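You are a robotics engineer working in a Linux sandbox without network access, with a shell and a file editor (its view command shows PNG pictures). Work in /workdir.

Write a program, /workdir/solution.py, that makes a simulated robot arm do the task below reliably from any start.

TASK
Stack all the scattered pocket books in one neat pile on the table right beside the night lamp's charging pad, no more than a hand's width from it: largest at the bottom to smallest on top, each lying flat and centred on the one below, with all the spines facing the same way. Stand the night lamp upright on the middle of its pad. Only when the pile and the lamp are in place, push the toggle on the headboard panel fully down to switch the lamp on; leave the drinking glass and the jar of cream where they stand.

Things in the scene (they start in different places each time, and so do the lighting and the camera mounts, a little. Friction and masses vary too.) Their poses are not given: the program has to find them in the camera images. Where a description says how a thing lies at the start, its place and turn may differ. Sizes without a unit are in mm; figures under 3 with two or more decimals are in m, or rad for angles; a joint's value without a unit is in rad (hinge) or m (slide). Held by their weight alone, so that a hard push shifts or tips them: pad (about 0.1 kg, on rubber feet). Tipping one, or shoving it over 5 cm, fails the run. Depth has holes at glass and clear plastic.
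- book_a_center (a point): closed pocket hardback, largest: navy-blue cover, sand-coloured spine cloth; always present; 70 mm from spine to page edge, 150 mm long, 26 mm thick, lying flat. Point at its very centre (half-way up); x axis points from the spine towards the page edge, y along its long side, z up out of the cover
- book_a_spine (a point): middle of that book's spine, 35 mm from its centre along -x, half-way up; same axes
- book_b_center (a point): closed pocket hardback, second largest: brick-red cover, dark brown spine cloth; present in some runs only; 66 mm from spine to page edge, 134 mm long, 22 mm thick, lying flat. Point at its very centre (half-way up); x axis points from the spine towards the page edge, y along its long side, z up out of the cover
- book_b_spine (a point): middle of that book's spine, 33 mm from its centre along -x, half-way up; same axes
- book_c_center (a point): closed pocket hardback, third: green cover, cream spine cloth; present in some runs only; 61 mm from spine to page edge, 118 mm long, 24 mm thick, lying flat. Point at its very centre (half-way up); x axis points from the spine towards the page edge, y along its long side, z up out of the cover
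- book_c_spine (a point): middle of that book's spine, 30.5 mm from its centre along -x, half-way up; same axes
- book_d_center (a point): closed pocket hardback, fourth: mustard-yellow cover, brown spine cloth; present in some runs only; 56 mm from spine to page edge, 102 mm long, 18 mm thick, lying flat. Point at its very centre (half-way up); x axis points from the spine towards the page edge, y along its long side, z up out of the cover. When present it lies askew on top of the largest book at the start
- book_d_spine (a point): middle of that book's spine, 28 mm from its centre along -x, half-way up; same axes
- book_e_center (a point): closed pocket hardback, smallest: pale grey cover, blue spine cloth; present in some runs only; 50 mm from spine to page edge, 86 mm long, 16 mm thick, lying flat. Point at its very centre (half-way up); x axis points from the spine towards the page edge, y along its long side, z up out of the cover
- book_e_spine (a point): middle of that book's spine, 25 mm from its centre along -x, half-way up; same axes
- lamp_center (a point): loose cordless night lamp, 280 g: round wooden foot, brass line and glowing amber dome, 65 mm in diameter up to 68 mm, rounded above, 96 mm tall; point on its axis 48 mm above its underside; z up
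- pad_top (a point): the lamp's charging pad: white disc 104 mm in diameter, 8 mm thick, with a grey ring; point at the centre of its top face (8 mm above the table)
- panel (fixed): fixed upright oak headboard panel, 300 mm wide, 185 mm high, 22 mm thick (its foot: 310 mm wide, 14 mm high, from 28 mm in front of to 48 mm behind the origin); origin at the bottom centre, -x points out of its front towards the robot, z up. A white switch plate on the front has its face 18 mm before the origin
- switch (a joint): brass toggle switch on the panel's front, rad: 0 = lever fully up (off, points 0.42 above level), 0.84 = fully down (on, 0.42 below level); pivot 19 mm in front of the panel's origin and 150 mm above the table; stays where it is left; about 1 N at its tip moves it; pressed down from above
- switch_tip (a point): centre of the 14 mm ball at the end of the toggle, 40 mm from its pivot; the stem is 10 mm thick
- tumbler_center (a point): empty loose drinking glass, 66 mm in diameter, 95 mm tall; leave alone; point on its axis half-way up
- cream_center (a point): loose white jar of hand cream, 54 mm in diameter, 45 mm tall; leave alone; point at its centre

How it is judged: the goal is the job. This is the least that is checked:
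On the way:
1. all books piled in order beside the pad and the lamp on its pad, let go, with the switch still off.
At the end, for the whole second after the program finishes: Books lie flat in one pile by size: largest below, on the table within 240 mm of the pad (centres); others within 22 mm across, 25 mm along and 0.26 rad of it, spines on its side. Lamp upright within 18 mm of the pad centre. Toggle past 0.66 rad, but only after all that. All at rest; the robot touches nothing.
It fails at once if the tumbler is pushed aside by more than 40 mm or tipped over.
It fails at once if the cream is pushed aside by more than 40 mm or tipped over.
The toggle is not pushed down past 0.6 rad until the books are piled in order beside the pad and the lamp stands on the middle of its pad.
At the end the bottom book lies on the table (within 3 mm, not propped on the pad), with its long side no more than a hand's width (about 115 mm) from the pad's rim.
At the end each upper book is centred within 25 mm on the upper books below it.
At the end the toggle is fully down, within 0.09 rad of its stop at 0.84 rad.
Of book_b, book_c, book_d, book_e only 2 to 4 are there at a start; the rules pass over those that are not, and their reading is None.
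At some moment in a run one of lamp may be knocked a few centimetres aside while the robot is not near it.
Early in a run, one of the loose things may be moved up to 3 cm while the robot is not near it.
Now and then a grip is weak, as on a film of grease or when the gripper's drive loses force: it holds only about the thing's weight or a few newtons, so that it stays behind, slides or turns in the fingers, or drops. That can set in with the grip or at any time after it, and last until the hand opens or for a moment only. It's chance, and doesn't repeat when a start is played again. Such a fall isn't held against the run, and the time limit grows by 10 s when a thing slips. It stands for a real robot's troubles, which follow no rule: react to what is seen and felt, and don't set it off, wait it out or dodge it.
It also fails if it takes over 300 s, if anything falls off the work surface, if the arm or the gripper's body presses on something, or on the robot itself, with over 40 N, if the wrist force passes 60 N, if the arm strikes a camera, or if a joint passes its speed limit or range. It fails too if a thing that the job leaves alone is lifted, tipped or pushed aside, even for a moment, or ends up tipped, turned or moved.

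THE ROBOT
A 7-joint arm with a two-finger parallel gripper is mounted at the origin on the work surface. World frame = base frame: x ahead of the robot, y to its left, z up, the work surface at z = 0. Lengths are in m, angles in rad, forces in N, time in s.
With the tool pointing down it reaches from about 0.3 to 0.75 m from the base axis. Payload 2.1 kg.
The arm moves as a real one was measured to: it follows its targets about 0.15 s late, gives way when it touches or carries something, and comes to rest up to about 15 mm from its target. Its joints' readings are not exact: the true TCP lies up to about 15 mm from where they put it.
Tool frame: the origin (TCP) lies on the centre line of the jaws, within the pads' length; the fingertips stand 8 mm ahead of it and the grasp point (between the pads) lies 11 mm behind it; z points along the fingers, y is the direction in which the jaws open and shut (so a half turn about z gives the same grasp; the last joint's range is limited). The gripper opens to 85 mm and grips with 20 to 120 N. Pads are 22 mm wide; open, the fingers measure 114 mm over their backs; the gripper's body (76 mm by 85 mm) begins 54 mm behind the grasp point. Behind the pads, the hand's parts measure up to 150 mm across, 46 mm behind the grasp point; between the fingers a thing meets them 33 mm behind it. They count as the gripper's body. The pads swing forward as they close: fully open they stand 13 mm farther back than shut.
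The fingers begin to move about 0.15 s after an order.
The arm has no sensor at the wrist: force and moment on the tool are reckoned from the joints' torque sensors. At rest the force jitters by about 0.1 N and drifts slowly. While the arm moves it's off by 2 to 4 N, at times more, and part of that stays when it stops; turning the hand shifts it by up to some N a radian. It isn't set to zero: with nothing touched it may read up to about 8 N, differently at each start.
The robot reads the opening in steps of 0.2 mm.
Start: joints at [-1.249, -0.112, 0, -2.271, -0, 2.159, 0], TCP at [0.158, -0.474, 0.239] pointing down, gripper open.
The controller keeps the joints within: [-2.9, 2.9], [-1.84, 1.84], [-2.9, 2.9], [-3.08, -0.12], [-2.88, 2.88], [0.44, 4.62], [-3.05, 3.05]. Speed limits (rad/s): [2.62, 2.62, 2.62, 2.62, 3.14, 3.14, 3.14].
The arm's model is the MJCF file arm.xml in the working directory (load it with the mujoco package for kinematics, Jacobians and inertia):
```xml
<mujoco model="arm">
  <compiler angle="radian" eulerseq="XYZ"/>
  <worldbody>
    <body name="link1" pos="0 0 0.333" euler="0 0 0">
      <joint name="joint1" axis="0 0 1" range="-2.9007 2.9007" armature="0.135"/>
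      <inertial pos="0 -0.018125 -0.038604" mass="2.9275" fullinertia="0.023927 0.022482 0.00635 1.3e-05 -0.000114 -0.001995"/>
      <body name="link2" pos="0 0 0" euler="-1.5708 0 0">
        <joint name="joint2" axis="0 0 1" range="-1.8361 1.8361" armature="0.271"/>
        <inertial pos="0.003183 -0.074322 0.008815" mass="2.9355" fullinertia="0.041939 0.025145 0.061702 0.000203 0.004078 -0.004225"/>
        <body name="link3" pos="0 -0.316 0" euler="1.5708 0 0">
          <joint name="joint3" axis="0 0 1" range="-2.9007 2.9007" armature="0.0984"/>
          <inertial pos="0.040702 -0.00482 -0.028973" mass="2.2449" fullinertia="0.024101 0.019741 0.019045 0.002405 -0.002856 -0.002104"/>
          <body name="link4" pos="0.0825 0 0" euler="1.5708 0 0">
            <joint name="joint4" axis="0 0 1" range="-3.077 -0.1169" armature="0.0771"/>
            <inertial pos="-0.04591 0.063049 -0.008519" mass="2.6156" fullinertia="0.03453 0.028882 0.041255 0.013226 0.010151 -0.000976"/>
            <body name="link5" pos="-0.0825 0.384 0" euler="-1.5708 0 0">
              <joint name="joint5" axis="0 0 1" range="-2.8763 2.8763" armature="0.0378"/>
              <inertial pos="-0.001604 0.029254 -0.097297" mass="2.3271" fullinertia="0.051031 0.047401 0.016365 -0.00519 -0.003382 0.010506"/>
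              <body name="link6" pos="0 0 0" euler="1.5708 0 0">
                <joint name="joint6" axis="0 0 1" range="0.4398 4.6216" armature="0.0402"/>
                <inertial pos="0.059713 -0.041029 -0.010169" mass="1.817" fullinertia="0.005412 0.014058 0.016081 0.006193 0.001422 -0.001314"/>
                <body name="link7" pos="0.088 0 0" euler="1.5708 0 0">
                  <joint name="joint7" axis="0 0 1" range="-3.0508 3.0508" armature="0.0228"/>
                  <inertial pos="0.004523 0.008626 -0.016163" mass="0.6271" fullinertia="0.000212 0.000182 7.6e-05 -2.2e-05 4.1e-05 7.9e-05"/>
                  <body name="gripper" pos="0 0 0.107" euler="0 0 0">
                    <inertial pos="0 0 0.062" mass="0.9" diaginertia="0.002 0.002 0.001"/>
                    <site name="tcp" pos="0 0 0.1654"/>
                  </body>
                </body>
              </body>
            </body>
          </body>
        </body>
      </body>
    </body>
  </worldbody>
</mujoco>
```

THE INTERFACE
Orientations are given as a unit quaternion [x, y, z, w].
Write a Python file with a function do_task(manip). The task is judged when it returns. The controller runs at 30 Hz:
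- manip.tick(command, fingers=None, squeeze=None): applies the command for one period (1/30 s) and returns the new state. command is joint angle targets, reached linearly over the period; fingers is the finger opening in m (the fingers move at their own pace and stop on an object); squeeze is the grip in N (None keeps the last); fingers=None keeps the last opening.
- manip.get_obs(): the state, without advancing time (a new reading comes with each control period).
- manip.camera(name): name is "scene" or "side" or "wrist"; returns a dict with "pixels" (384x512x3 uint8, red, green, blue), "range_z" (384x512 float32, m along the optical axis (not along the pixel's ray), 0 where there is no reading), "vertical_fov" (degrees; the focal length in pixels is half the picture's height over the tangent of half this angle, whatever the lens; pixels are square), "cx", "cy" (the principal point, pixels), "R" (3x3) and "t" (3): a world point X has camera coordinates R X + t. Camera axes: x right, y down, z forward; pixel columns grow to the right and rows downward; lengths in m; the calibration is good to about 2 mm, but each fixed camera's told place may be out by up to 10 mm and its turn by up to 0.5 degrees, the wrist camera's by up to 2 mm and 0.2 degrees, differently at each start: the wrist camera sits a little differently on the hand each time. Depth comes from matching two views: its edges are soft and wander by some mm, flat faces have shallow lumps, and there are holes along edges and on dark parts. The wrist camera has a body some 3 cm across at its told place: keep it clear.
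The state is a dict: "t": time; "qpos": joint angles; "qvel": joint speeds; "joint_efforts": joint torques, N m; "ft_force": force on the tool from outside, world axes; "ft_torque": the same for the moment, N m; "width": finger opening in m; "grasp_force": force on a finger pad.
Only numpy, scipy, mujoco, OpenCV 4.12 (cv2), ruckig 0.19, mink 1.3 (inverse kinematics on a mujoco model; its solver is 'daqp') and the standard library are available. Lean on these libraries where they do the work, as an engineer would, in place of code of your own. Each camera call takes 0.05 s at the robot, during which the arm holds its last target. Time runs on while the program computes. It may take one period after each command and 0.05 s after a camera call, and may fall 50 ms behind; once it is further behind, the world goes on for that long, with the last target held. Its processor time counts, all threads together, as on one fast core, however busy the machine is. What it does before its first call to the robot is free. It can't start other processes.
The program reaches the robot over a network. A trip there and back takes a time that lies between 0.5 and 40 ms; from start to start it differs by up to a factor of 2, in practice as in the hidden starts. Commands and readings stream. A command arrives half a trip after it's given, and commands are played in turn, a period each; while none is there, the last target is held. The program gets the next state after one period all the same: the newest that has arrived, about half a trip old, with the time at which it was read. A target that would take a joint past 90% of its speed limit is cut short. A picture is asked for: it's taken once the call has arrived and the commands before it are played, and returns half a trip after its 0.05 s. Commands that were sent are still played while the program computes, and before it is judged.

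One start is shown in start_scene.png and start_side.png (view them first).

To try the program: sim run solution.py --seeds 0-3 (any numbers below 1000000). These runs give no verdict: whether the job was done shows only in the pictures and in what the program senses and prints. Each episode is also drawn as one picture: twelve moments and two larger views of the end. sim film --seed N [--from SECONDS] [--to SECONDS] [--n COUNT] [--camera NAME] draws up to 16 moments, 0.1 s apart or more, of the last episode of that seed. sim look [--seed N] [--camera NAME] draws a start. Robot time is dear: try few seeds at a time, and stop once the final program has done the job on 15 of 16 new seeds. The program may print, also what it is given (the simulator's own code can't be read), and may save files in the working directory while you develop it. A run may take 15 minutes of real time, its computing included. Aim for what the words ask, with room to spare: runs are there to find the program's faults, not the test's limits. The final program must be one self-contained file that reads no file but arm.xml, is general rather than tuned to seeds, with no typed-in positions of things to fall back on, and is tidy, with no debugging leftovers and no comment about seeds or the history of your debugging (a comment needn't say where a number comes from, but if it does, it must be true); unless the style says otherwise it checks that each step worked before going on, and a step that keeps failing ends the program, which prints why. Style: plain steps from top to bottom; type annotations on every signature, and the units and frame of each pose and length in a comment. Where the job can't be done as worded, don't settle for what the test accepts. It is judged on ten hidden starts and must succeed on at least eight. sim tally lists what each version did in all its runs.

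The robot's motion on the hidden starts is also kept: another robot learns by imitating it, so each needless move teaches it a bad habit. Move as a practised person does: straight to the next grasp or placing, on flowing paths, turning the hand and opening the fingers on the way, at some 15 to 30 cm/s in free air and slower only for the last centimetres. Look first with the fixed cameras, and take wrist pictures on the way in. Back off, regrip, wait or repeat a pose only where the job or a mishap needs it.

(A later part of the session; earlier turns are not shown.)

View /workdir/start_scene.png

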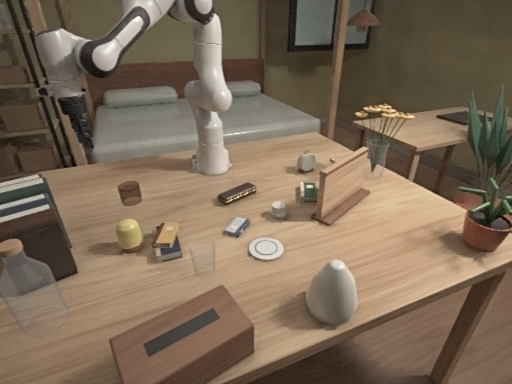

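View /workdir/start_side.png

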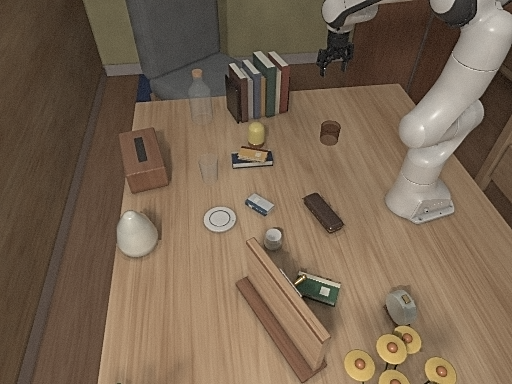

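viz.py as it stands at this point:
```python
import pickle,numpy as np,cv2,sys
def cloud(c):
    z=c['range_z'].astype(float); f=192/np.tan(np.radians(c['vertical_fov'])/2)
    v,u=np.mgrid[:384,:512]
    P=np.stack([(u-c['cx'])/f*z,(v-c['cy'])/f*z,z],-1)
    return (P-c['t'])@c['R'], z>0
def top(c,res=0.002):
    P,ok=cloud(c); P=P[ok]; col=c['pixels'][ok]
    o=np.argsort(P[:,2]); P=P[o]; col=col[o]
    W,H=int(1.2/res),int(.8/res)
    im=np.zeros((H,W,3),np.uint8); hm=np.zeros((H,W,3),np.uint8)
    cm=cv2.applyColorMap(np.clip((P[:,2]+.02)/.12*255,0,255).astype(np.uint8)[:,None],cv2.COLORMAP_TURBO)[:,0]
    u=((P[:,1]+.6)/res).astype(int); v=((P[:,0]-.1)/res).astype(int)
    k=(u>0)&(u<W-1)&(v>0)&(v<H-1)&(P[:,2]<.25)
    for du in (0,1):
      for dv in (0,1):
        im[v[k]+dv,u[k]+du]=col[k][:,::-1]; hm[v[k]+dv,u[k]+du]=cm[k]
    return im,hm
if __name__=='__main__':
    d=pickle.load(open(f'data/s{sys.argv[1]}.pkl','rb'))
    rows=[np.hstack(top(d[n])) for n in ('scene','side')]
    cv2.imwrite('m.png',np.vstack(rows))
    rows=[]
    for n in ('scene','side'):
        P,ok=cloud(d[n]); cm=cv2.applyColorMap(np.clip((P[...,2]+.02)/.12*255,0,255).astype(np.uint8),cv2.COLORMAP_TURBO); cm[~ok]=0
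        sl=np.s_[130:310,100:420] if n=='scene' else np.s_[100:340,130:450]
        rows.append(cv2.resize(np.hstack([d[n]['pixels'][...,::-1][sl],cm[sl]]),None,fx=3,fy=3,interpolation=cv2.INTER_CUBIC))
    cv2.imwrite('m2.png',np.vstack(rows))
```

```bash
cd /workdir; cat > exp1.py <<'E'
import pickle, numpy as np, mujoco, mink, time
m=mujoco.MjModel.from_xml_path('arm.xml'); cfg=mink.Configuration(m)
ft=mink.FrameTask('tcp','site',1.0,1.0,lm_damping=1e-6); pt=mink.PostureTask(m,[0,0,.03,0,0,0,0]); pt.set_target(np.zeros(7))
def ik(p):
    c,s=np.cos(p[3]),np.sin(p[3]); R=np.array([[c,s,0],[s,-c,0],[0,0,-1.]])
    ft.set_target(mink.SE3.from_rotation_and_translation(mink.SO3.from_matrix(R),np.array(p[:3])))
    for i in range(3): cfg.integrate_inplace(mink.solve_ik(cfg,[ft,pt],1.,'daqp',1e-6,limits=[]),1.)
    return cfg.q.copy()
def do_task(manip):
    o=manip.get_obs(); cfg.update(o['qpos']); T=cfg.get_transform_frame_to_world('tcp','site').as_matrix(); print(T)
    cur=np.r_[T[:3,3],np.arctan2(T[1,0],T[0,0])]; log=[]; pics=[]
    def tick(p,f=None,sq=None):
        q=ik(p); o=manip.tick(q,f,sq); log.append(dict(o,cmd=q,ref=np.array(p)))
    def pic():
        t0=manip.get_obs(); c=manip.camera('wrist'); pics.append(dict(c,before=t0,after=manip.get_obs(),i=len(log)))
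    def go(p,v=.2,hold=20,mid=False,f=None):
        nonlocal cur
        p=np.array(p); n=int(30*max(np.linalg.norm((p-cur)[:3])/v*1.3,abs(p[3]-cur[3])/1.,.6))
        for i in range(1,n+1):
            s=i/n; tick(cur+(p-cur)*s**3*(10-15*s+6*s*s),f)
            if mid and i==int(n*.65): pic()
        cur=p
        for i in range(hold): tick(p)
        if hold: pic()
    go([.50,-.27,.2,-.5],mid=True)
    go([.376,-.2,.16,-.35],mid=True)
    go([.376,-.2,.08,-.35],mid=True)
    go([.544,-.07,.17,-.1],mid=True)
    go([.642,.04,.15,0],mid=True)
    go([.414,.156,.13,-.2],mid=True)
    go([.40,.2,.27,.6],hold=0)
    go([.46,.35,.27,1.0],mid=True)
    go([.45,.05,.2,0],hold=0,f=0.)
    go([.45,.05,.03,0])
    o0=log[-1]['ft_force'].copy()
    for i in range(150):
        cur[2]-=.0005; tick(cur)
        if log[-1]['ft_force'][2]-o0[2]>14: break
    for i in range(15): tick(cur)
    pic()
    go([.45,.05,.1,0],f=.085)
    pickle.dump((log,pics),open('data/exp1.pkl','wb'))
E
sim run exp1.py --seeds 0
cat > an1.py <<'E'
from viz import *
import mujoco
np.set_printoptions(precision=1,suppress=True,linewidth=200)
log,pics=pickle.load(open('data/exp1.pkl','rb'))
m=mujoco.MjModel.from_xml_path('arm.xml'); d=mujoco.MjData(m)
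def fk(q): d.qpos[:]=q; mujoco.mj_kinematics(m,d); return d.site_xpos[0].copy(), d.site_xmat[0].reshape(3,3).copy()
for i,l in enumerate(log):
    if i%5==0: print(i,round(l['t'],2),l['ref'][:3]*1e3,(fk(l['qpos'])[0]-l['ref'][:3])*1e3,(l['qpos']-l['cmd'])*1e3,l['ft_force'],round(l['width']*1e3,1))
I=[]
for c in pics:
    P,ok=cloud(c); k=ok&(abs(P[...,2])<.03); Q=P[k]; p,R=fk(c['after']['qpos'])
    A=np.c_[Q[:,:2]-p[:2],np.ones(len(Q))]; w=abs(Q[:,2]-np.median(Q[:,2]))<.005
    for it in range(8):
        co=np.linalg.lstsq(A[w],Q[w,2],rcond=None)[0]; r=Q[:,2]-A@co; w=abs(r)<2.5*r[w].std()
    print(c['i'],c['before']['t'],c['after']['t'],co*1e3,r[w].std().round(4),R.T@(-c['R'].T@c['t']-p)*1e3)
    cm=cv2.applyColorMap(np.clip((P[...,2]-co[2]+.01)/.07*255,0,255).astype(np.uint8),cv2.COLORMAP_TURBO); cm[~ok]=0
    I.append(np.hstack([c['pixels'][...,::-1],cm]))
cv2.imwrite('m.png',np.vstack([np.hstack(I[i:i+2]) for i in range(0,8,2)]))
cv2.imwrite('m2.png',np.vstack([np.hstack(I[i:i+2]) for i in range(8,16,2)]))
E
python an1.py
```

View /workdir/m.png

View /workdir/m2.png

```text
seed 0: ran (25.22 s)
  peaks (forces smoothed over 0.04 s; joint_speed as a share of its limit): {'wrist_N': 16.53, 'joint_speed': 0.4}
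  printed:
    [[ 3.16263486e-01 -9.48670958e-01 -9.05932338e-04  1.58129485e-01]
     [-9.48667016e-01 -3.16264784e-01  2.73470821e-03 -4.74293090e-01]
     [-2.88085276e-03 -5.46022480e-06 -9.99995850e-01  2.37811844e-01]
     [ 0.00000000e+00  0.00000000e+00  0.00000000e+00  1.00000000e+00]]
seed 0 drawn, picture: /workdir/pics/film_13_0.png
1 run
0 0.02 [ 158.1 -474.3  237.8] [-0. -0. -0.] [-0.   2.  -0.   3.   0.  -3.8 -0. ] [ 2.6  2.8 -4.5] 85.4
5 0.18 [ 159.5 -473.5  237.7] [-1.4 -0.8  0.1] [-3.2  3.  -0.   4.3  0.  -4.3 -0.1] [ 2.3  2.8 -4. ] 85.4
10 0.35 [ 165.8 -469.7  237. ] [-7.7 -4.5  0.2] [-17.4   7.7  -0.   10.3   0.   -6.7  -0.7] [ 1.6  1.6 -4.2] 85.4
15 0.52 [ 179.3 -461.6  235.5] [-16.9 -10.5   1. ] [-39.3  14.5   0.1  20.5   0.  -11.6  -2.3] [ 0.8  1.8 -5.8] 85.4
20 0.68 [ 200.8 -448.8  233.1] [-24.9 -16.1   1.1] [-60.8  22.    1.9  30.3   0.  -19.1  -5.4] [-0.2  3.6 -5.9] 85.4
25 0.85 [ 229.9 -431.4  229.9] [-32.4 -21.2   0.8] [-82.9  26.3   4.8  36.2   0.  -28.4 -10.6] [ 1.7  2.4 -4. ] 85.4
30 1.02 [ 265.1 -410.3  226. ] [-39.1 -24.8   1. ] [-101.8   22.2    7.5   34.1   -0.   -38.4  -16.3] [ 0.   2.8 -5. ] 85.4
35 1.18 [ 304.5 -386.8  221.6] [-43.3 -26.4   2.2] [-113.3    5.6   10.4   18.9    0.   -40.3  -14.7] [-0.4  4.1 -5.1] 85.4
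40 1.35 [ 345.5 -362.3  217.1] [-46.  -24.9   4.9] [-115.6  -23.9   12.6   -8.7   -0.   -36.7   -9.3] [-1.5  1.9 -5.2] 85.4
45 1.52 [ 385.4 -338.5  212.7] [-47.4 -21.3   5.6] [-109.5  -54.    14.   -44.3    0.   -22.6   -3. ] [-2.1  3.3 -3.9] 85.4
50 1.78 [ 421.6 -316.8  208.7] [-23.8  -3.9   2.3] [-48.5 -46.4  14.6 -48.9   0.   -2.2   2.4] [-2.3  3.7 -3.8] 85.4
55 1.95 [ 452.1 -298.6  205.3] [-34.5 -12.3   1.8] [-70.9 -56.9  14.6 -64.4   0.   -0.    8.7] [-2.9  3.3 -6.3] 85.4
60 2.12 [ 475.2 -284.8  202.7] [-34.5 -13.1   3.2] [-69.1 -63.1  14.6 -70.9   0.    3.7  15.5] [-5.   2.2 -6.1] 85.4
65 2.28 [ 490.2 -275.8  201.1] [-22.   -3.7   2.1] [-40.5 -49.4  14.6 -58.4   0.    7.3  21. ] [-4.1  4.9 -5. ] 85.4
70 2.45 [ 497.8 -271.3  200.2] [-12.6  -0.1  -0.6] [-25.9 -29.   14.6 -39.8   0.    9.5  24.1] [-4.1  2.9 -5.2] 85.4
75 2.62 [ 499.9 -270.   200. ] [-5.6  1.5 -1.9] [-17.3 -13.4  14.6 -23.3  -0.   10.1  23.6] [-2.9  2.4 -5.3] 85.4
80 2.78 [ 500. -270.  200.] [-2.5  2.3 -2.1] [-13.5  -7.3  14.6 -16.1   0.   10.1  20.6] [-4.   2.1 -6.3] 85.4
85 2.95 [ 500. -270.  200.] [-2.3  2.1 -2. ] [-13.5  -7.   14.5 -15.5   0.   10.1  18.8] [-4.   1.7 -5.7] 85.4
90 3.12 [ 500. -270.  200.] [-2.3  2.1 -2. ] [-13.5  -7.   14.5 -15.5   0.   10.1  18.5] [-3.7  1.7 -5.9] 85.4
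95 3.28 [ 500. -270.  200.] [-2.3  2.1 -2. ] [-13.5  -7.1  14.5 -15.5   0.   10.1  18.4] [-3.9  1.7 -5.8] 85.4
100 3.55 [ 498.7 -269.3  199.6] [-1.   1.4 -1.6] [-13.5  -3.4  14.5  -9.5   0.    7.7  19.9] [-3.9  1.8 -5.8] 85.4
105 3.72 [ 482.1 -259.9  194.2] [15.6 -8.   3.8] [-14.2  42.5  14.5  66.5   0.  -22.3  38.3] [-4.   1.8 -6.1] 85.4
110 3.88 [ 446.3 -239.7  182.7] [ 44.1 -24.3   8.8] [-15.8 134.6  14.5 201.8   0.  -81.4  66. ] [-1.9  0.6 -4.4] 85.4
115 4.05 [ 406.5 -217.2  169.9] [ 53.2 -30.    5.2] [ -17.4  189.9   14.5  258.9    0.  -117.    77.5] [-3.8  2.5 -5.8] 85.4
120 4.31 [ 381.3 -203.   161.7] [ 24.  -13.5   0.6] [-15.4 106.2  14.5 132.4   0.  -72.3  53.2] [-4.7  1.4 -6.9] 85.4
125 4.47 [ 376. -200.  160.] [ 8.9 -5.4 -0.8] [-14.8  56.7  14.5  69.    0.  -51.8  33.8] [-4.9  1.6 -4.1] 85.4
130 4.64 [ 376. -200.  160.] [-1.9  0.6 -4.1] [-14.   22.8  14.5  19.7   0.  -28.6  21.5] [-7.1  1.2 -5.5] 85.4
135 4.81 [ 376. -200.  160.] [-1.5  0.5 -2.6] [-13.8  16.5  14.5  15.8   0.  -23.9  18.8] [-6.2  1.2 -5.4] 85.4
140 4.97 [ 376. -200.  160.] [-1.3  0.4 -2.6] [-13.8  16.5  14.5  15.8   0.  -23.3  18.2] [-6.2  1.2 -5.9] 85.4
145 5.14 [ 376. -200.  160.] [-1.3  0.4 -2.6] [-13.8  16.5  14.5  15.8   0.  -23.3  18.1] [-6.2  1.2 -5.7] 85.4
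150 5.4 [ 376.  -200.   149.2] [-1.3  0.4  8.2] [-13.8  -6.7  14.5  25.2   0.  -55.8  18.1] [-6.3  1.2 -5.7] 85.4
155 5.57 [ 376.  -200.   111.7] [-2.2  0.8 42. ] [ -13.8  -93.3   14.5   39.8    0.  -153.3   18. ] [-5.4  0.8 -3.8] 85.4
160 5.83 [ 376.  -200.    82.8] [-7.5  4.  23.3] [-13.8 -75.8  14.5  -1.8   0.  -93.6  18. ] [-6.4  2.4 -6.9] 85.4
165 5.99 [ 376. -200.   80.] [-5.3  3.   4.8] [-13.8 -20.2  14.5  -1.3   0.  -38.2  18. ] [-5.2  2.5 -4.9] 85.4
170 6.16 [ 376. -200.   80.] [-4.8  2.9 -4.5] [-13.8   7.5  14.5  -1.3   0.  -10.8  18. ] [-5.3  2.8 -7. ] 85.4
175 6.33 [ 376. -200.   80.] [-3.2  2.1 -3.6] [-13.8   7.7  14.5   1.6   0.  -10.1  18. ] [-5.   2.6 -6. ] 85.4
180 6.49 [ 376. -200.   80.] [-2.9  1.9 -3.4] [-13.8   7.7  14.5   2.3   0.  -10.1  18. ] [-4.5  2.4 -5.8] 85.4
185 6.76 [ 376.1 -199.9   80.1] [-3.   1.7 -3.4] [-14.2   7.8  14.5   2.1   0.   -9.8  17.9] [-4.7  2.6 -5.8] 85.4
190 6.92 [ 381.3 -195.9   82.8] [-8.1 -2.2 -6.2] [-27.8   8.8  14.5  -7.1   0.    0.5  11.7] [-4.9  2.7 -5.9] 85.4
195 7.09 [ 397.7 -183.2   91.6] [-20.6 -12.9 -13.4] [-62.4   9.9  14.5 -34.4   0.   33.3  -6.8] [-7.1  2.1 -5.7] 85.4
200 7.26 [ 425.4 -161.8  106.5] [-30.6 -25.4 -21. ] [-93.8   3.9  14.5 -74.8   0.   88.6 -33.9] [-6.1  0.7 -6.8] 85.4
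205 7.42 [ 460. -135.  125.] [-36.5 -31.9 -25. ] [-104.4  -16.3   14.5 -115.5    0.   125.6  -44.7] [-6.8  0.4 -7.7] 85.4
210 7.59 [ 494.6 -108.2  143.5] [-37.2 -30.1 -21. ] [ -92.7  -48.5   14.5 -141.4    0.   127.5  -33.5] [-6.1  1.1 -6.6] 85.4
215 7.86 [522.3 -86.8 158.4] [-19.5 -12.3  -7.2] [ -44.5  -52.2   14.5 -100.7    0.    84.7  -13.9] [-4.4  0.7 -3.4] 85.4
220 8.03 [538.7 -74.1 167.2] [-21.4 -16.6 -11.9] [ -51.6  -47.9   14.5 -108.3    0.    92.6  -17.4] [-7.4 -0.1 -6.1] 85.4
225 8.19 [543.9 -70.1 169.9] [-6.2 -4.2 -3.4] [-23.9 -28.9  14.5 -57.7   0.   62.  -14.7] [-6.  -0.5 -5. ] 85.4
230 8.36 [544. -70. 170.] [ 1.2  1.5 -0.7] [-11.9 -12.2  14.5 -25.9   0.   41.  -13.9] [-7.4 -1.2 -3.8] 85.4
235 8.53 [544. -70. 170.] [ 1.1 -0.1 -2.8] [-11.8  -6.1  11.6 -22.5   0.   39.2 -13.9] [-7.1 -0.9 -4.8] 85.4
240 8.69 [544. -70. 170.] [ 1.1 -0.3 -2.8] [-11.9  -5.8  11.2 -22.3   0.   39.1 -13.9] [-7.2 -0.3 -4.6] 85.4
245 8.86 [544. -70. 170.] [ 1.1 -0.3 -2.8] [-11.8  -5.8  11.2 -22.1   0.   38.9 -13.9] [-7.  -0.2 -4.5] 85.4
250 9.12 [545.  -68.9 169.8] [ 0.1 -1.5 -2.6] [-14.1  -8.5  11.2 -25.    0.   39.2 -15.2] [-7.3 -0.6 -4.6] 85.4
255 9.28 [558.2 -54.1 167.1] [-12.7 -15.9   0.3] [-42.5 -43.1  11.2 -64.1   0.   44.1 -30.8] [-7.6 -1.1 -3.8] 85.4
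260 9.45 [586.5 -22.3 161.3] [-33.1 -37.1   6.8] [ -80.5 -108.2   11.2 -139.6    0.    59.8  -55.1] [-8.7 -2.3 -5.3] 85.4
265 9.62 [617.9  12.9 154.9] [-40.6 -40.   11. ] [ -79.8 -146.    11.5 -191.4    0.    82.1  -50.2] [-6.8 -2.1 -5.5] 85.4
270 9.88 [637.8  35.3 150.9] [-19.3 -13.6   1.6] [ -32.7  -76.6   12.  -121.3    0.    76.3  -23.2] [-7.3 -0.9 -5.2] 85.4
275 10.04 [642.  40. 150.] [-7.9 -7.9 -1.4] [-24.1 -39.7  12.  -73.2  -0.   62.7 -24.4] [-8.2 -0.4 -5.7] 85.4
280 10.21 [642.  40. 150.] [ 0.7  2.4 -2.4] [ -8.8 -10.6  12.  -30.2   0.   45.3 -18.3] [-6.9 -0.9 -5.8] 85.4
285 10.38 [642.  40. 150.] [ 1.3  1.1 -3.2] [ -8.3  -5.9   9.6 -24.1   0.   40.4 -18.3] [-7.2 -1.8 -4.8] 85.4
290 10.54 [642.  40. 150.] [ 1.4  0.4 -3. ] [ -8.3  -5.9   8.5 -23.4   0.   39.3 -18.3] [-7.1 -0.8 -5.3] 85.4
295 10.71 [642.  40. 150.] [ 1.3  0.4 -3. ] [ -8.2  -5.8   8.5 -23.3   0.   39.1 -18.3] [-7.  -0.8 -5.2] 85.4
300 10.97 [640.   41.  149.8] [ 3.3 -0.6 -2.8] [-10.   -0.7   8.5 -14.8   0.   35.8 -21.7] [-7.  -0.7 -5.1] 85.4
305 11.13 [628.8  46.7 148.8] [14.2 -6.2 -2. ] [-20.   28.2   8.5  32.9   0.   15.7 -41.7] [-7.4 -1.4 -5.3] 85.4
310 11.3 [604.8  58.9 146.7] [ 34.6 -14.1  -2.3] [-36.   86.5   8.5 123.    0.  -23.7 -73.2] [-7.8 -1.7 -5.2] 85.4
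315 11.47 [569.6  76.8 143.7] [ 49.5 -19.2  -5.9] [ -50.2  142.3    8.5  200.6   -0.   -72.6 -102.7] [-7.1 -1.5 -6.7] 85.4
320 11.63 [528.  98. 140.] [ 56.3 -21.3  -4.6] [ -62.   164.7    8.5  234.3   -0.  -106.8 -125.4] [-7.  -1.7 -4.2] 85.4
325 11.8 [486.4 119.2 136.3] [ 55.1 -20.3  -3.5] [ -69.2  158.6    9.   219.5   -0.  -104.6 -135.7] [-4.9  0.2 -5.5] 85.4
330 12.07 [451.2 137.1 133.3] [23.7 -6.7 -4.8] [-37.1  86.3   9.8 106.8   0.  -61.3 -82.1] [-8.   1.2 -6.3] 85.4
335 12.23 [427.2 149.3 131.2] [ 29.6 -14.5  -1.6] [ -59.1   84.2    9.8  108.9    0.   -57.9 -102. ] [-6.  -0.9 -3.7] 85.4
340 12.4 [416.  155.  130.2] [15.9 -6.8 -5.1] [-35.8  65.    9.8  72.3   0.  -43.7 -67.7] [-8.   0.3 -6.7] 85.4
345 12.57 [414. 156. 130.] [ 2.2  0.5 -5.1] [-10.3  35.1   9.8  33.8   0.  -30.5 -30.5] [-6.2  1.4 -5.2] 85.4
350 12.73 [414. 156. 130.] [-0.8 -0.  -3.1] [ -8.5  19.4   9.4  20.    0.  -26.6 -22.5] [-6.1  0.8 -5.3] 85.4
355 12.9 [414. 156. 130.] [-0.6 -0.  -2.8] [ -8.5  18.3   9.3  19.2   0.  -25.5 -21.5] [-5.2  1.3 -5.3] 85.4
360 13.07 [414. 156. 130.] [-0.6 -0.  -2.8] [ -8.5  18.3   9.3  19.2   0.  -25.3 -21.3] [-4.9  1.1 -5.2] 85.4
365 13.23 [414. 156. 130.] [-0.6 -0.  -2.8] [ -8.5  18.3   9.3  19.2   0.  -25.3 -21.2] [-5.   1.1 -5.3] 85.4
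370 13.5 [413.4 157.9 136. ] [-0.  -1.9 -8.8] [-12.9  31.5   9.3  14.9   0.   -7.8   8.6] [-5.1  1.1 -5.2] 85.4
375 13.67 [410.6 166.8 164.5] [  3.3 -10.  -35.8] [-32.7  86.3   9.3 -10.    0.   75.3 148.2] [-5.3  0.2 -6.4] 85.4
380 13.83 [406.1 180.9 209.3] [ 11.4 -13.8 -62.2] [-47.2 124.6   9.3 -54.1   0.  185.  285. ] [-7.9 -1.8 -7.3] 85.4
385 14.0 [402.  193.6 249.7] [ 14.3 -10.4 -56.3] [-42.7  93.7   9.3 -67.8  -0.  179.7 301.9] [-5.1 -1.3 -6.5] 85.4
390 14.17 [400.1 199.5 268.5] [  9.4  -3.3 -24.2] [-24.1  28.3   9.3 -44.6   0.  100.1 195.1] [-8.  -4.4 -2.2] 85.4
395 14.33 [400.1 200.4 270. ] [ 3.2  1.  -0.8] [ -9.8 -11.2   9.3 -20.1   0.   38.5  72.9] [-8.9 -6.  -4.7] 85.4
400 14.5 [404.8 211.9 270. ] [ -2.7 -10.6  -0.8] [-26.4 -39.6   9.3 -46.3   0.   30.6  42. ] [-8.1 -6.3 -4.7] 85.4
405 14.67 [417.7 244.3 270. ] [-15.4 -37.1  -2.2] [ -62.  -109.     9.3 -120.7    0.    32.2   63. ] [-7.9 -6.2 -6.2] 85.4
410 14.83 [435.4 288.5 270. ] [-26.1 -53.6   2.1] [ -73.  -173.8    9.3 -189.1    0.    44.2   99.1] [-8.5 -8.9 -4.8] 85.4
415 15.09 [451.  327.4 270. ] [-15.4 -23.5   2.3] [ -28.3 -107.7    9.7 -132.5    0.    64.5   82.8] [-8.4 -5.1 -3.2] 85.4
420 15.26 [458.9 347.4 270. ] [ -9.6 -20.9  -5.6] [ -29.3  -77.3    9.7 -119.4    0.    73.5   74. ] [-7.8 -9.6 -6.7] 85.4
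425 15.43 [460. 350. 270.] [-2.  -3.8 -3.4] [-12.9 -32.1   9.7 -57.7   0.   57.4  40.2] [-6.5 -8.6 -5.5] 85.4
430 15.59 [460. 350. 270.] [ 0.5  3.4 -3.5] [ -5.5  -8.2   9.6 -25.8   0.   42.5  26. ] [ -6.7 -10.2  -6. ] 85.4
435 15.76 [460. 350. 270.] [ 0.6  2.8 -3.9] [ -5.5  -6.2   8.7 -23.5   0.   38.8  20.8] [-5.5 -9.  -5.8] 85.4
440 15.93 [460. 350. 270.] [ 0.6  2.8 -3.8] [ -5.5  -6.2   8.7 -23.    0.   38.   19.9] [-6.2 -8.7 -6.1] 85.4
445 16.18 [460. 350. 270.] [ 0.6  2.8 -3.8] [ -5.5  -6.2   8.7 -23.    0.   37.9  19.7] [-6.3 -8.6 -6. ] 85.4
450 16.35 [459.9 347.4 269.4] [ 0.6  5.3 -3.2] [ -2.1  -1.8   8.7 -15.8   0.   35.1  14.7] [-6.5 -8.6 -5.8] 84.9
455 16.52 [459.5 336.2 266.8] [ 1.3 15.5 -0.7] [13.2 16.8  7.  14.9 -0.  21.5 -7.4] [-6.1 -8.4 -6.2] 62.7
460 16.68 [458.8 313.4 261.5] [ 5.1 30.9  3.1] [ 39.4  52.8  -0.1  71.7   0.   -5.6 -51.1] [-8.3 -7.5 -5.3] 37.5
465 16.85 [457.6 279.4 253.5] [ 8.8 43.1  3.2] [ 61.6  91.5  -4.7 123.5  -0.  -37.9 -98.7] [-8.  -6.7 -3.7] 11.0
470 17.02 [456.2 237.1 243.6] [ 8.  49.8  5.5] [  82.3  107.9   -8.1  151.6   -0.   -74.3 -124.9] [-8.6 -6.  -4. ] 0.0
475 17.18 [454.7 190.6 232.8] [ 6.9 52.3  8.3] [  98.5  102.8  -11.1  151.6    0.   -90.4 -135.1] [-8.1 -4.9 -6.1] 0.0
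480 17.35 [453.2 145.2 222.2] [ 5.9 49.7  8. ] [ 104.9   86.3  -13.7  128.9    0.   -85.3 -132.6] [-7.8 -5.5 -3.7] 0.0
485 17.52 [451.9 105.7 213. ] [ 4.3 42.4  6.2] [  98.9   65.1  -15.3   98.3    0.   -73.8 -119.8] [-8.9 -4.2 -6.5] 0.0
490 17.68 [450.9  76.  206.1] [ 2.6 31.4  4. ] [  80.6   45.1  -15.8   68.8    0.   -60.5 -100.1] [-8.5 -2.4 -5. ] 0.0
495 17.85 [450.3  58.  201.9] [ 1.1 18.6  1.3] [ 54.8  31.9 -15.8  45.6   0.  -46.7 -76.7] [-7.9 -1.1 -6.1] 0.0
500 18.02 [450.   50.8 200.2] [ 0.3  6.9 -1.5] [ 29.8  26.  -15.8  30.8   0.  -34.9 -53.1] [-6.1 -1.9 -4.2] 0.0
505 18.18 [450.  50. 200.] [ 0.   0.2 -3.1] [ 15.3  24.2 -15.8  23.7   0.  -27.9 -34.6] [-7.2 -0.9 -6.3] 0.0
510 18.35 [450.   50.  192.4] [ 0.  -0.2  4.4] [ 14.   11.1 -15.5  31.4   0.  -47.6 -25.3] [-7.7 -2.2 -6. ] 0.0
515 18.52 [450.   50.  164.3] [-1.  -0.2 29.2] [  14.   -39.4  -15.2   50.3    0.  -114.2  -22.9] [-6.8 -2.2 -3. ] 0.0
520 18.68 [450.   50.  119.8] [-5.1 -0.6 53.8] [  14.  -115.2  -15.1   42.4    0.  -176.3  -22.5] [-9.1 -0.2 -2.8] 0.0
525 18.85 [450.   50.   73.6] [-8.2 -1.2 57.6] [  14.  -154.   -15.2   11.     0.  -182.3  -22.4] [-6.5 -3.  -4.7] 0.0
530 19.02 [450.   50.   41.5] [-8.9 -1.7 40.5] [  14.  -123.6  -15.2  -10.9    0.  -132.5  -22.4] [-7.2 -2.1 -5.3] 0.0
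535 19.18 [450.   50.   30.3] [-8.8 -2.1 12.3] [ 14.  -47.2 -15.1 -13.5   0.  -54.8 -22.4] [-9.4 -0.4 -7.2] 0.0
540 19.35 [450.  50.  30.] [-7.3 -2.  -4.6] [ 14.    4.4 -14.8  -6.    0.   -9.2 -22.3] [-9.3 -2.  -7.6] 0.0
545 19.52 [450.  50.  30.] [-3.3 -1.5 -3.9] [ 14.    8.6 -14.6   2.1   0.   -7.4 -22.1] [-6.8 -0.7 -5. ] 0.0
550 19.68 [450.  50.  30.] [-2.5 -1.4 -3.5] [ 14.    8.6 -14.6   3.4   0.   -7.4 -22.1] [-6.3  0.2 -4.5] 0.0
555 19.85 [450.  50.  30.] [-2.5 -1.4 -3.5] [ 14.    8.6 -14.6   3.4   0.   -7.4 -22.1] [-6.5  0.1 -4.6] 0.0
560 20.11 [450.   50.   28.5] [-2.5 -1.4 -2. ] [ 14.    4.3 -14.6   3.    0.  -11.4 -22.1] [-6.2  0.3 -4.4] 0.0
565 20.27 [450.  50.  26.] [-2.5 -1.3  0.5] [ 14.   -3.  -14.6   2.2   0.  -17.9 -22.1] [-6.3  0.2 -4.5] 0.0
570 20.44 [450.   50.   23.5] [-2.5 -1.4  2.9] [ 14.  -10.2 -14.6   1.4   0.  -24.5 -22.1] [-5.9  0.1 -4.5] 0.0
575 20.61 [450.  50.  21.] [-3.6 -1.5  3.8] [ 14.  -13.8 -14.6   0.6   0.  -30.5 -22.1] [-5.6  0.1 -4.8] 0.0
580 20.77 [450.   50.   18.5] [-4.1 -1.6  3.6] [ 14.  -13.9 -14.6  -0.3   0.  -30.8 -22.1] [-6.1  0.3 -4.3] 0.0
585 20.94 [450.  50.  16.] [-4.4 -1.6  3.3] [ 14.  -13.8 -14.6  -1.3   0.  -29.7 -22.1] [-7.4 -0.5 -5.5] 0.0
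590 21.11 [450.   50.   13.5] [-4.6 -1.7  3.4] [ 14.  -14.5 -14.6  -2.3   0.  -29.  -22. ] [-7.6 -0.8 -4.6] 0.0
595 21.27 [450.  50.  11.] [-4.7 -1.7  3.5] [ 14.  -15.4 -14.6  -3.4   0.  -28.4 -22. ] [-9.2 -0.4  3.3] 0.0
600 21.44 [450.   50.    8.5] [-4.7 -1.7  6. ] [ 14.  -22.8 -14.5  -4.5   0.  -34.4 -21.9] [-11.6  -0.3   4.3] 0.0
605 21.61 [450.  50.   6.] [-4.7 -1.7  8.5] [ 14.  -30.3 -14.5  -5.7   0.  -40.7 -21.9] [-11.6  -0.3   5.1] 0.0
610 21.77 [450.   50.    3.5] [-4.7 -1.7 10.9] [ 14.  -37.7 -14.5  -7.    0.  -47.  -21.9] [-11.8  -0.2   7.6] 0.0
615 21.94 [450.   50.    1.5] [-4.8 -1.7 12.9] [ 14.  -43.6 -14.5  -8.    0.  -52.  -21.9] [-12.2  -0.2  10.4] 0.0
620 22.11 [450.   50.    1.5] [-4.8 -1.7 12.8] [ 14.  -43.5 -14.5  -8.    0.  -52.  -21.9] [-12.4  -0.2  11.7] 0.0
625 22.27 [450.   50.    1.5] [-4.8 -1.7 12.8] [ 14.  -43.5 -14.5  -8.    0.  -52.  -21.9] [-12.5  -0.2  11.7] 0.0
630 22.54 [450.   50.    1.6] [-4.8 -1.7 12.7] [ 14.  -43.1 -14.5  -7.9   0.  -51.7 -21.9] [-12.4  -0.2  11.7] 0.0
635 22.71 [450.   50.   19.7] [-4.8 -1.7 -5.4] [ 14.   10.9 -14.5   0.1   0.   -5.8 -21.9] [-12.3  -0.3  11.6] 0.5
640 22.88 [450.   50.   65.1] [ -2.2  -2.  -49.4] [ 12.5 138.9 -14.5  10.    0.  118.7 -21.9] [-8.2  1.7 -5.4] 24.5
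645 23.04 [450.  50.  97.] [  9.2   0.  -57.5] [ 12.6 169.5 -13.3  14.4   0.  168.5 -21.8] [-7.8 -2.8 -7.5] 49.4
650 23.21 [450.  50. 100.] [ 13.3   0.9 -13.1] [ 12.5  56.2 -13.3  20.8   0.   56.3 -21.8] [-7.3  0.4 -1.5] 73.4
655 23.38 [450.  50. 100.] [7.1 0.4 5.5] [ 12.5  -5.1 -13.3   6.1   0.    9.6 -21.8] [-7.4 -0.9 -3.8] 85.1
660 23.54 [450.  50. 100.] [ 0.6 -0.3 -0.3] [ 12.5  -0.6 -13.3  -4.    0.    9.6 -21.7] [-6.9 -1.1 -5.1] 85.1
665 23.71 [450.  50. 100.] [-0.1 -0.4 -1.7] [ 12.5   2.5 -13.3  -4.    0.    9.6 -21.7] [-7.2 -2.9 -5. ] 85.1
50 1.65 1.75 [ 14.7 -25.8   8.6] 0.0007 [ -84.9   30.1 -136.4]
98 3.35 3.45 [ 20.4 -22.5   9.2] 0.0007 [ -80.    17.9 -135.1]
116 4.05 4.1417 [ 20.4 -22.4   8. ] 0.0007 [ -66.5   17.8 -139.7]
146 5.1417 5.2333 [ 21.2 -20.8   7.7] 0.0007 [ -80.    17.9 -135.1]
157 5.6 5.6917 [ 21.  -20.4   7.5] 0.0007 [ -78.5   18.1 -144.9]
184 6.5917 6.6917 [ 21.7 -20.    7.3] 0.0006 [ -80.    17.9 -135.1]
212 7.625 7.725 [ 25.5 -15.3   8.6] 0.0007 [ -90.    28.2 -127.9]
248 8.925 9.0167 [ 27.2 -13.2   9.1] 0.0007 [ -80.    17.9 -135.1]
266 9.6167 9.7083 [ 28.2 -10.5   9.6] 0.0007 [ -89.4   29.4 -137.7]
296 10.7083 10.8 [29.3 -8.9 10.1] 0.0007 [ -80.    17.9 -135.1]
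328 11.8667 11.9667 [28.8 -3.8  7.9] 0.0007 [ -63.7   24.8 -137. ]
366 13.2333 13.3333 [27.2  1.4  7.7] 0.0007 [ -80.    17.9 -135.1]
414 14.9333 15.025 [29.4  7.8  9.1] 0.0008 [ -94.3   20.9 -136.1]
445 16.0583 16.15 [29.8 10.1  9.5] 0.0008 [ -80.    17.9 -135.1]
558 19.9167 20.0083 [28.7 -4.3  7.3] 0.0006 [ -80.    17.9 -135.1]
630 22.4083 22.5083 [28.4 -4.3  7. ] 0.0006 [ -80.    17.9 -135.1]
669 23.8083 23.9083 [28.4 -4.9  7.8] 0.0006 [ -80.    17.9 -135.1]
```

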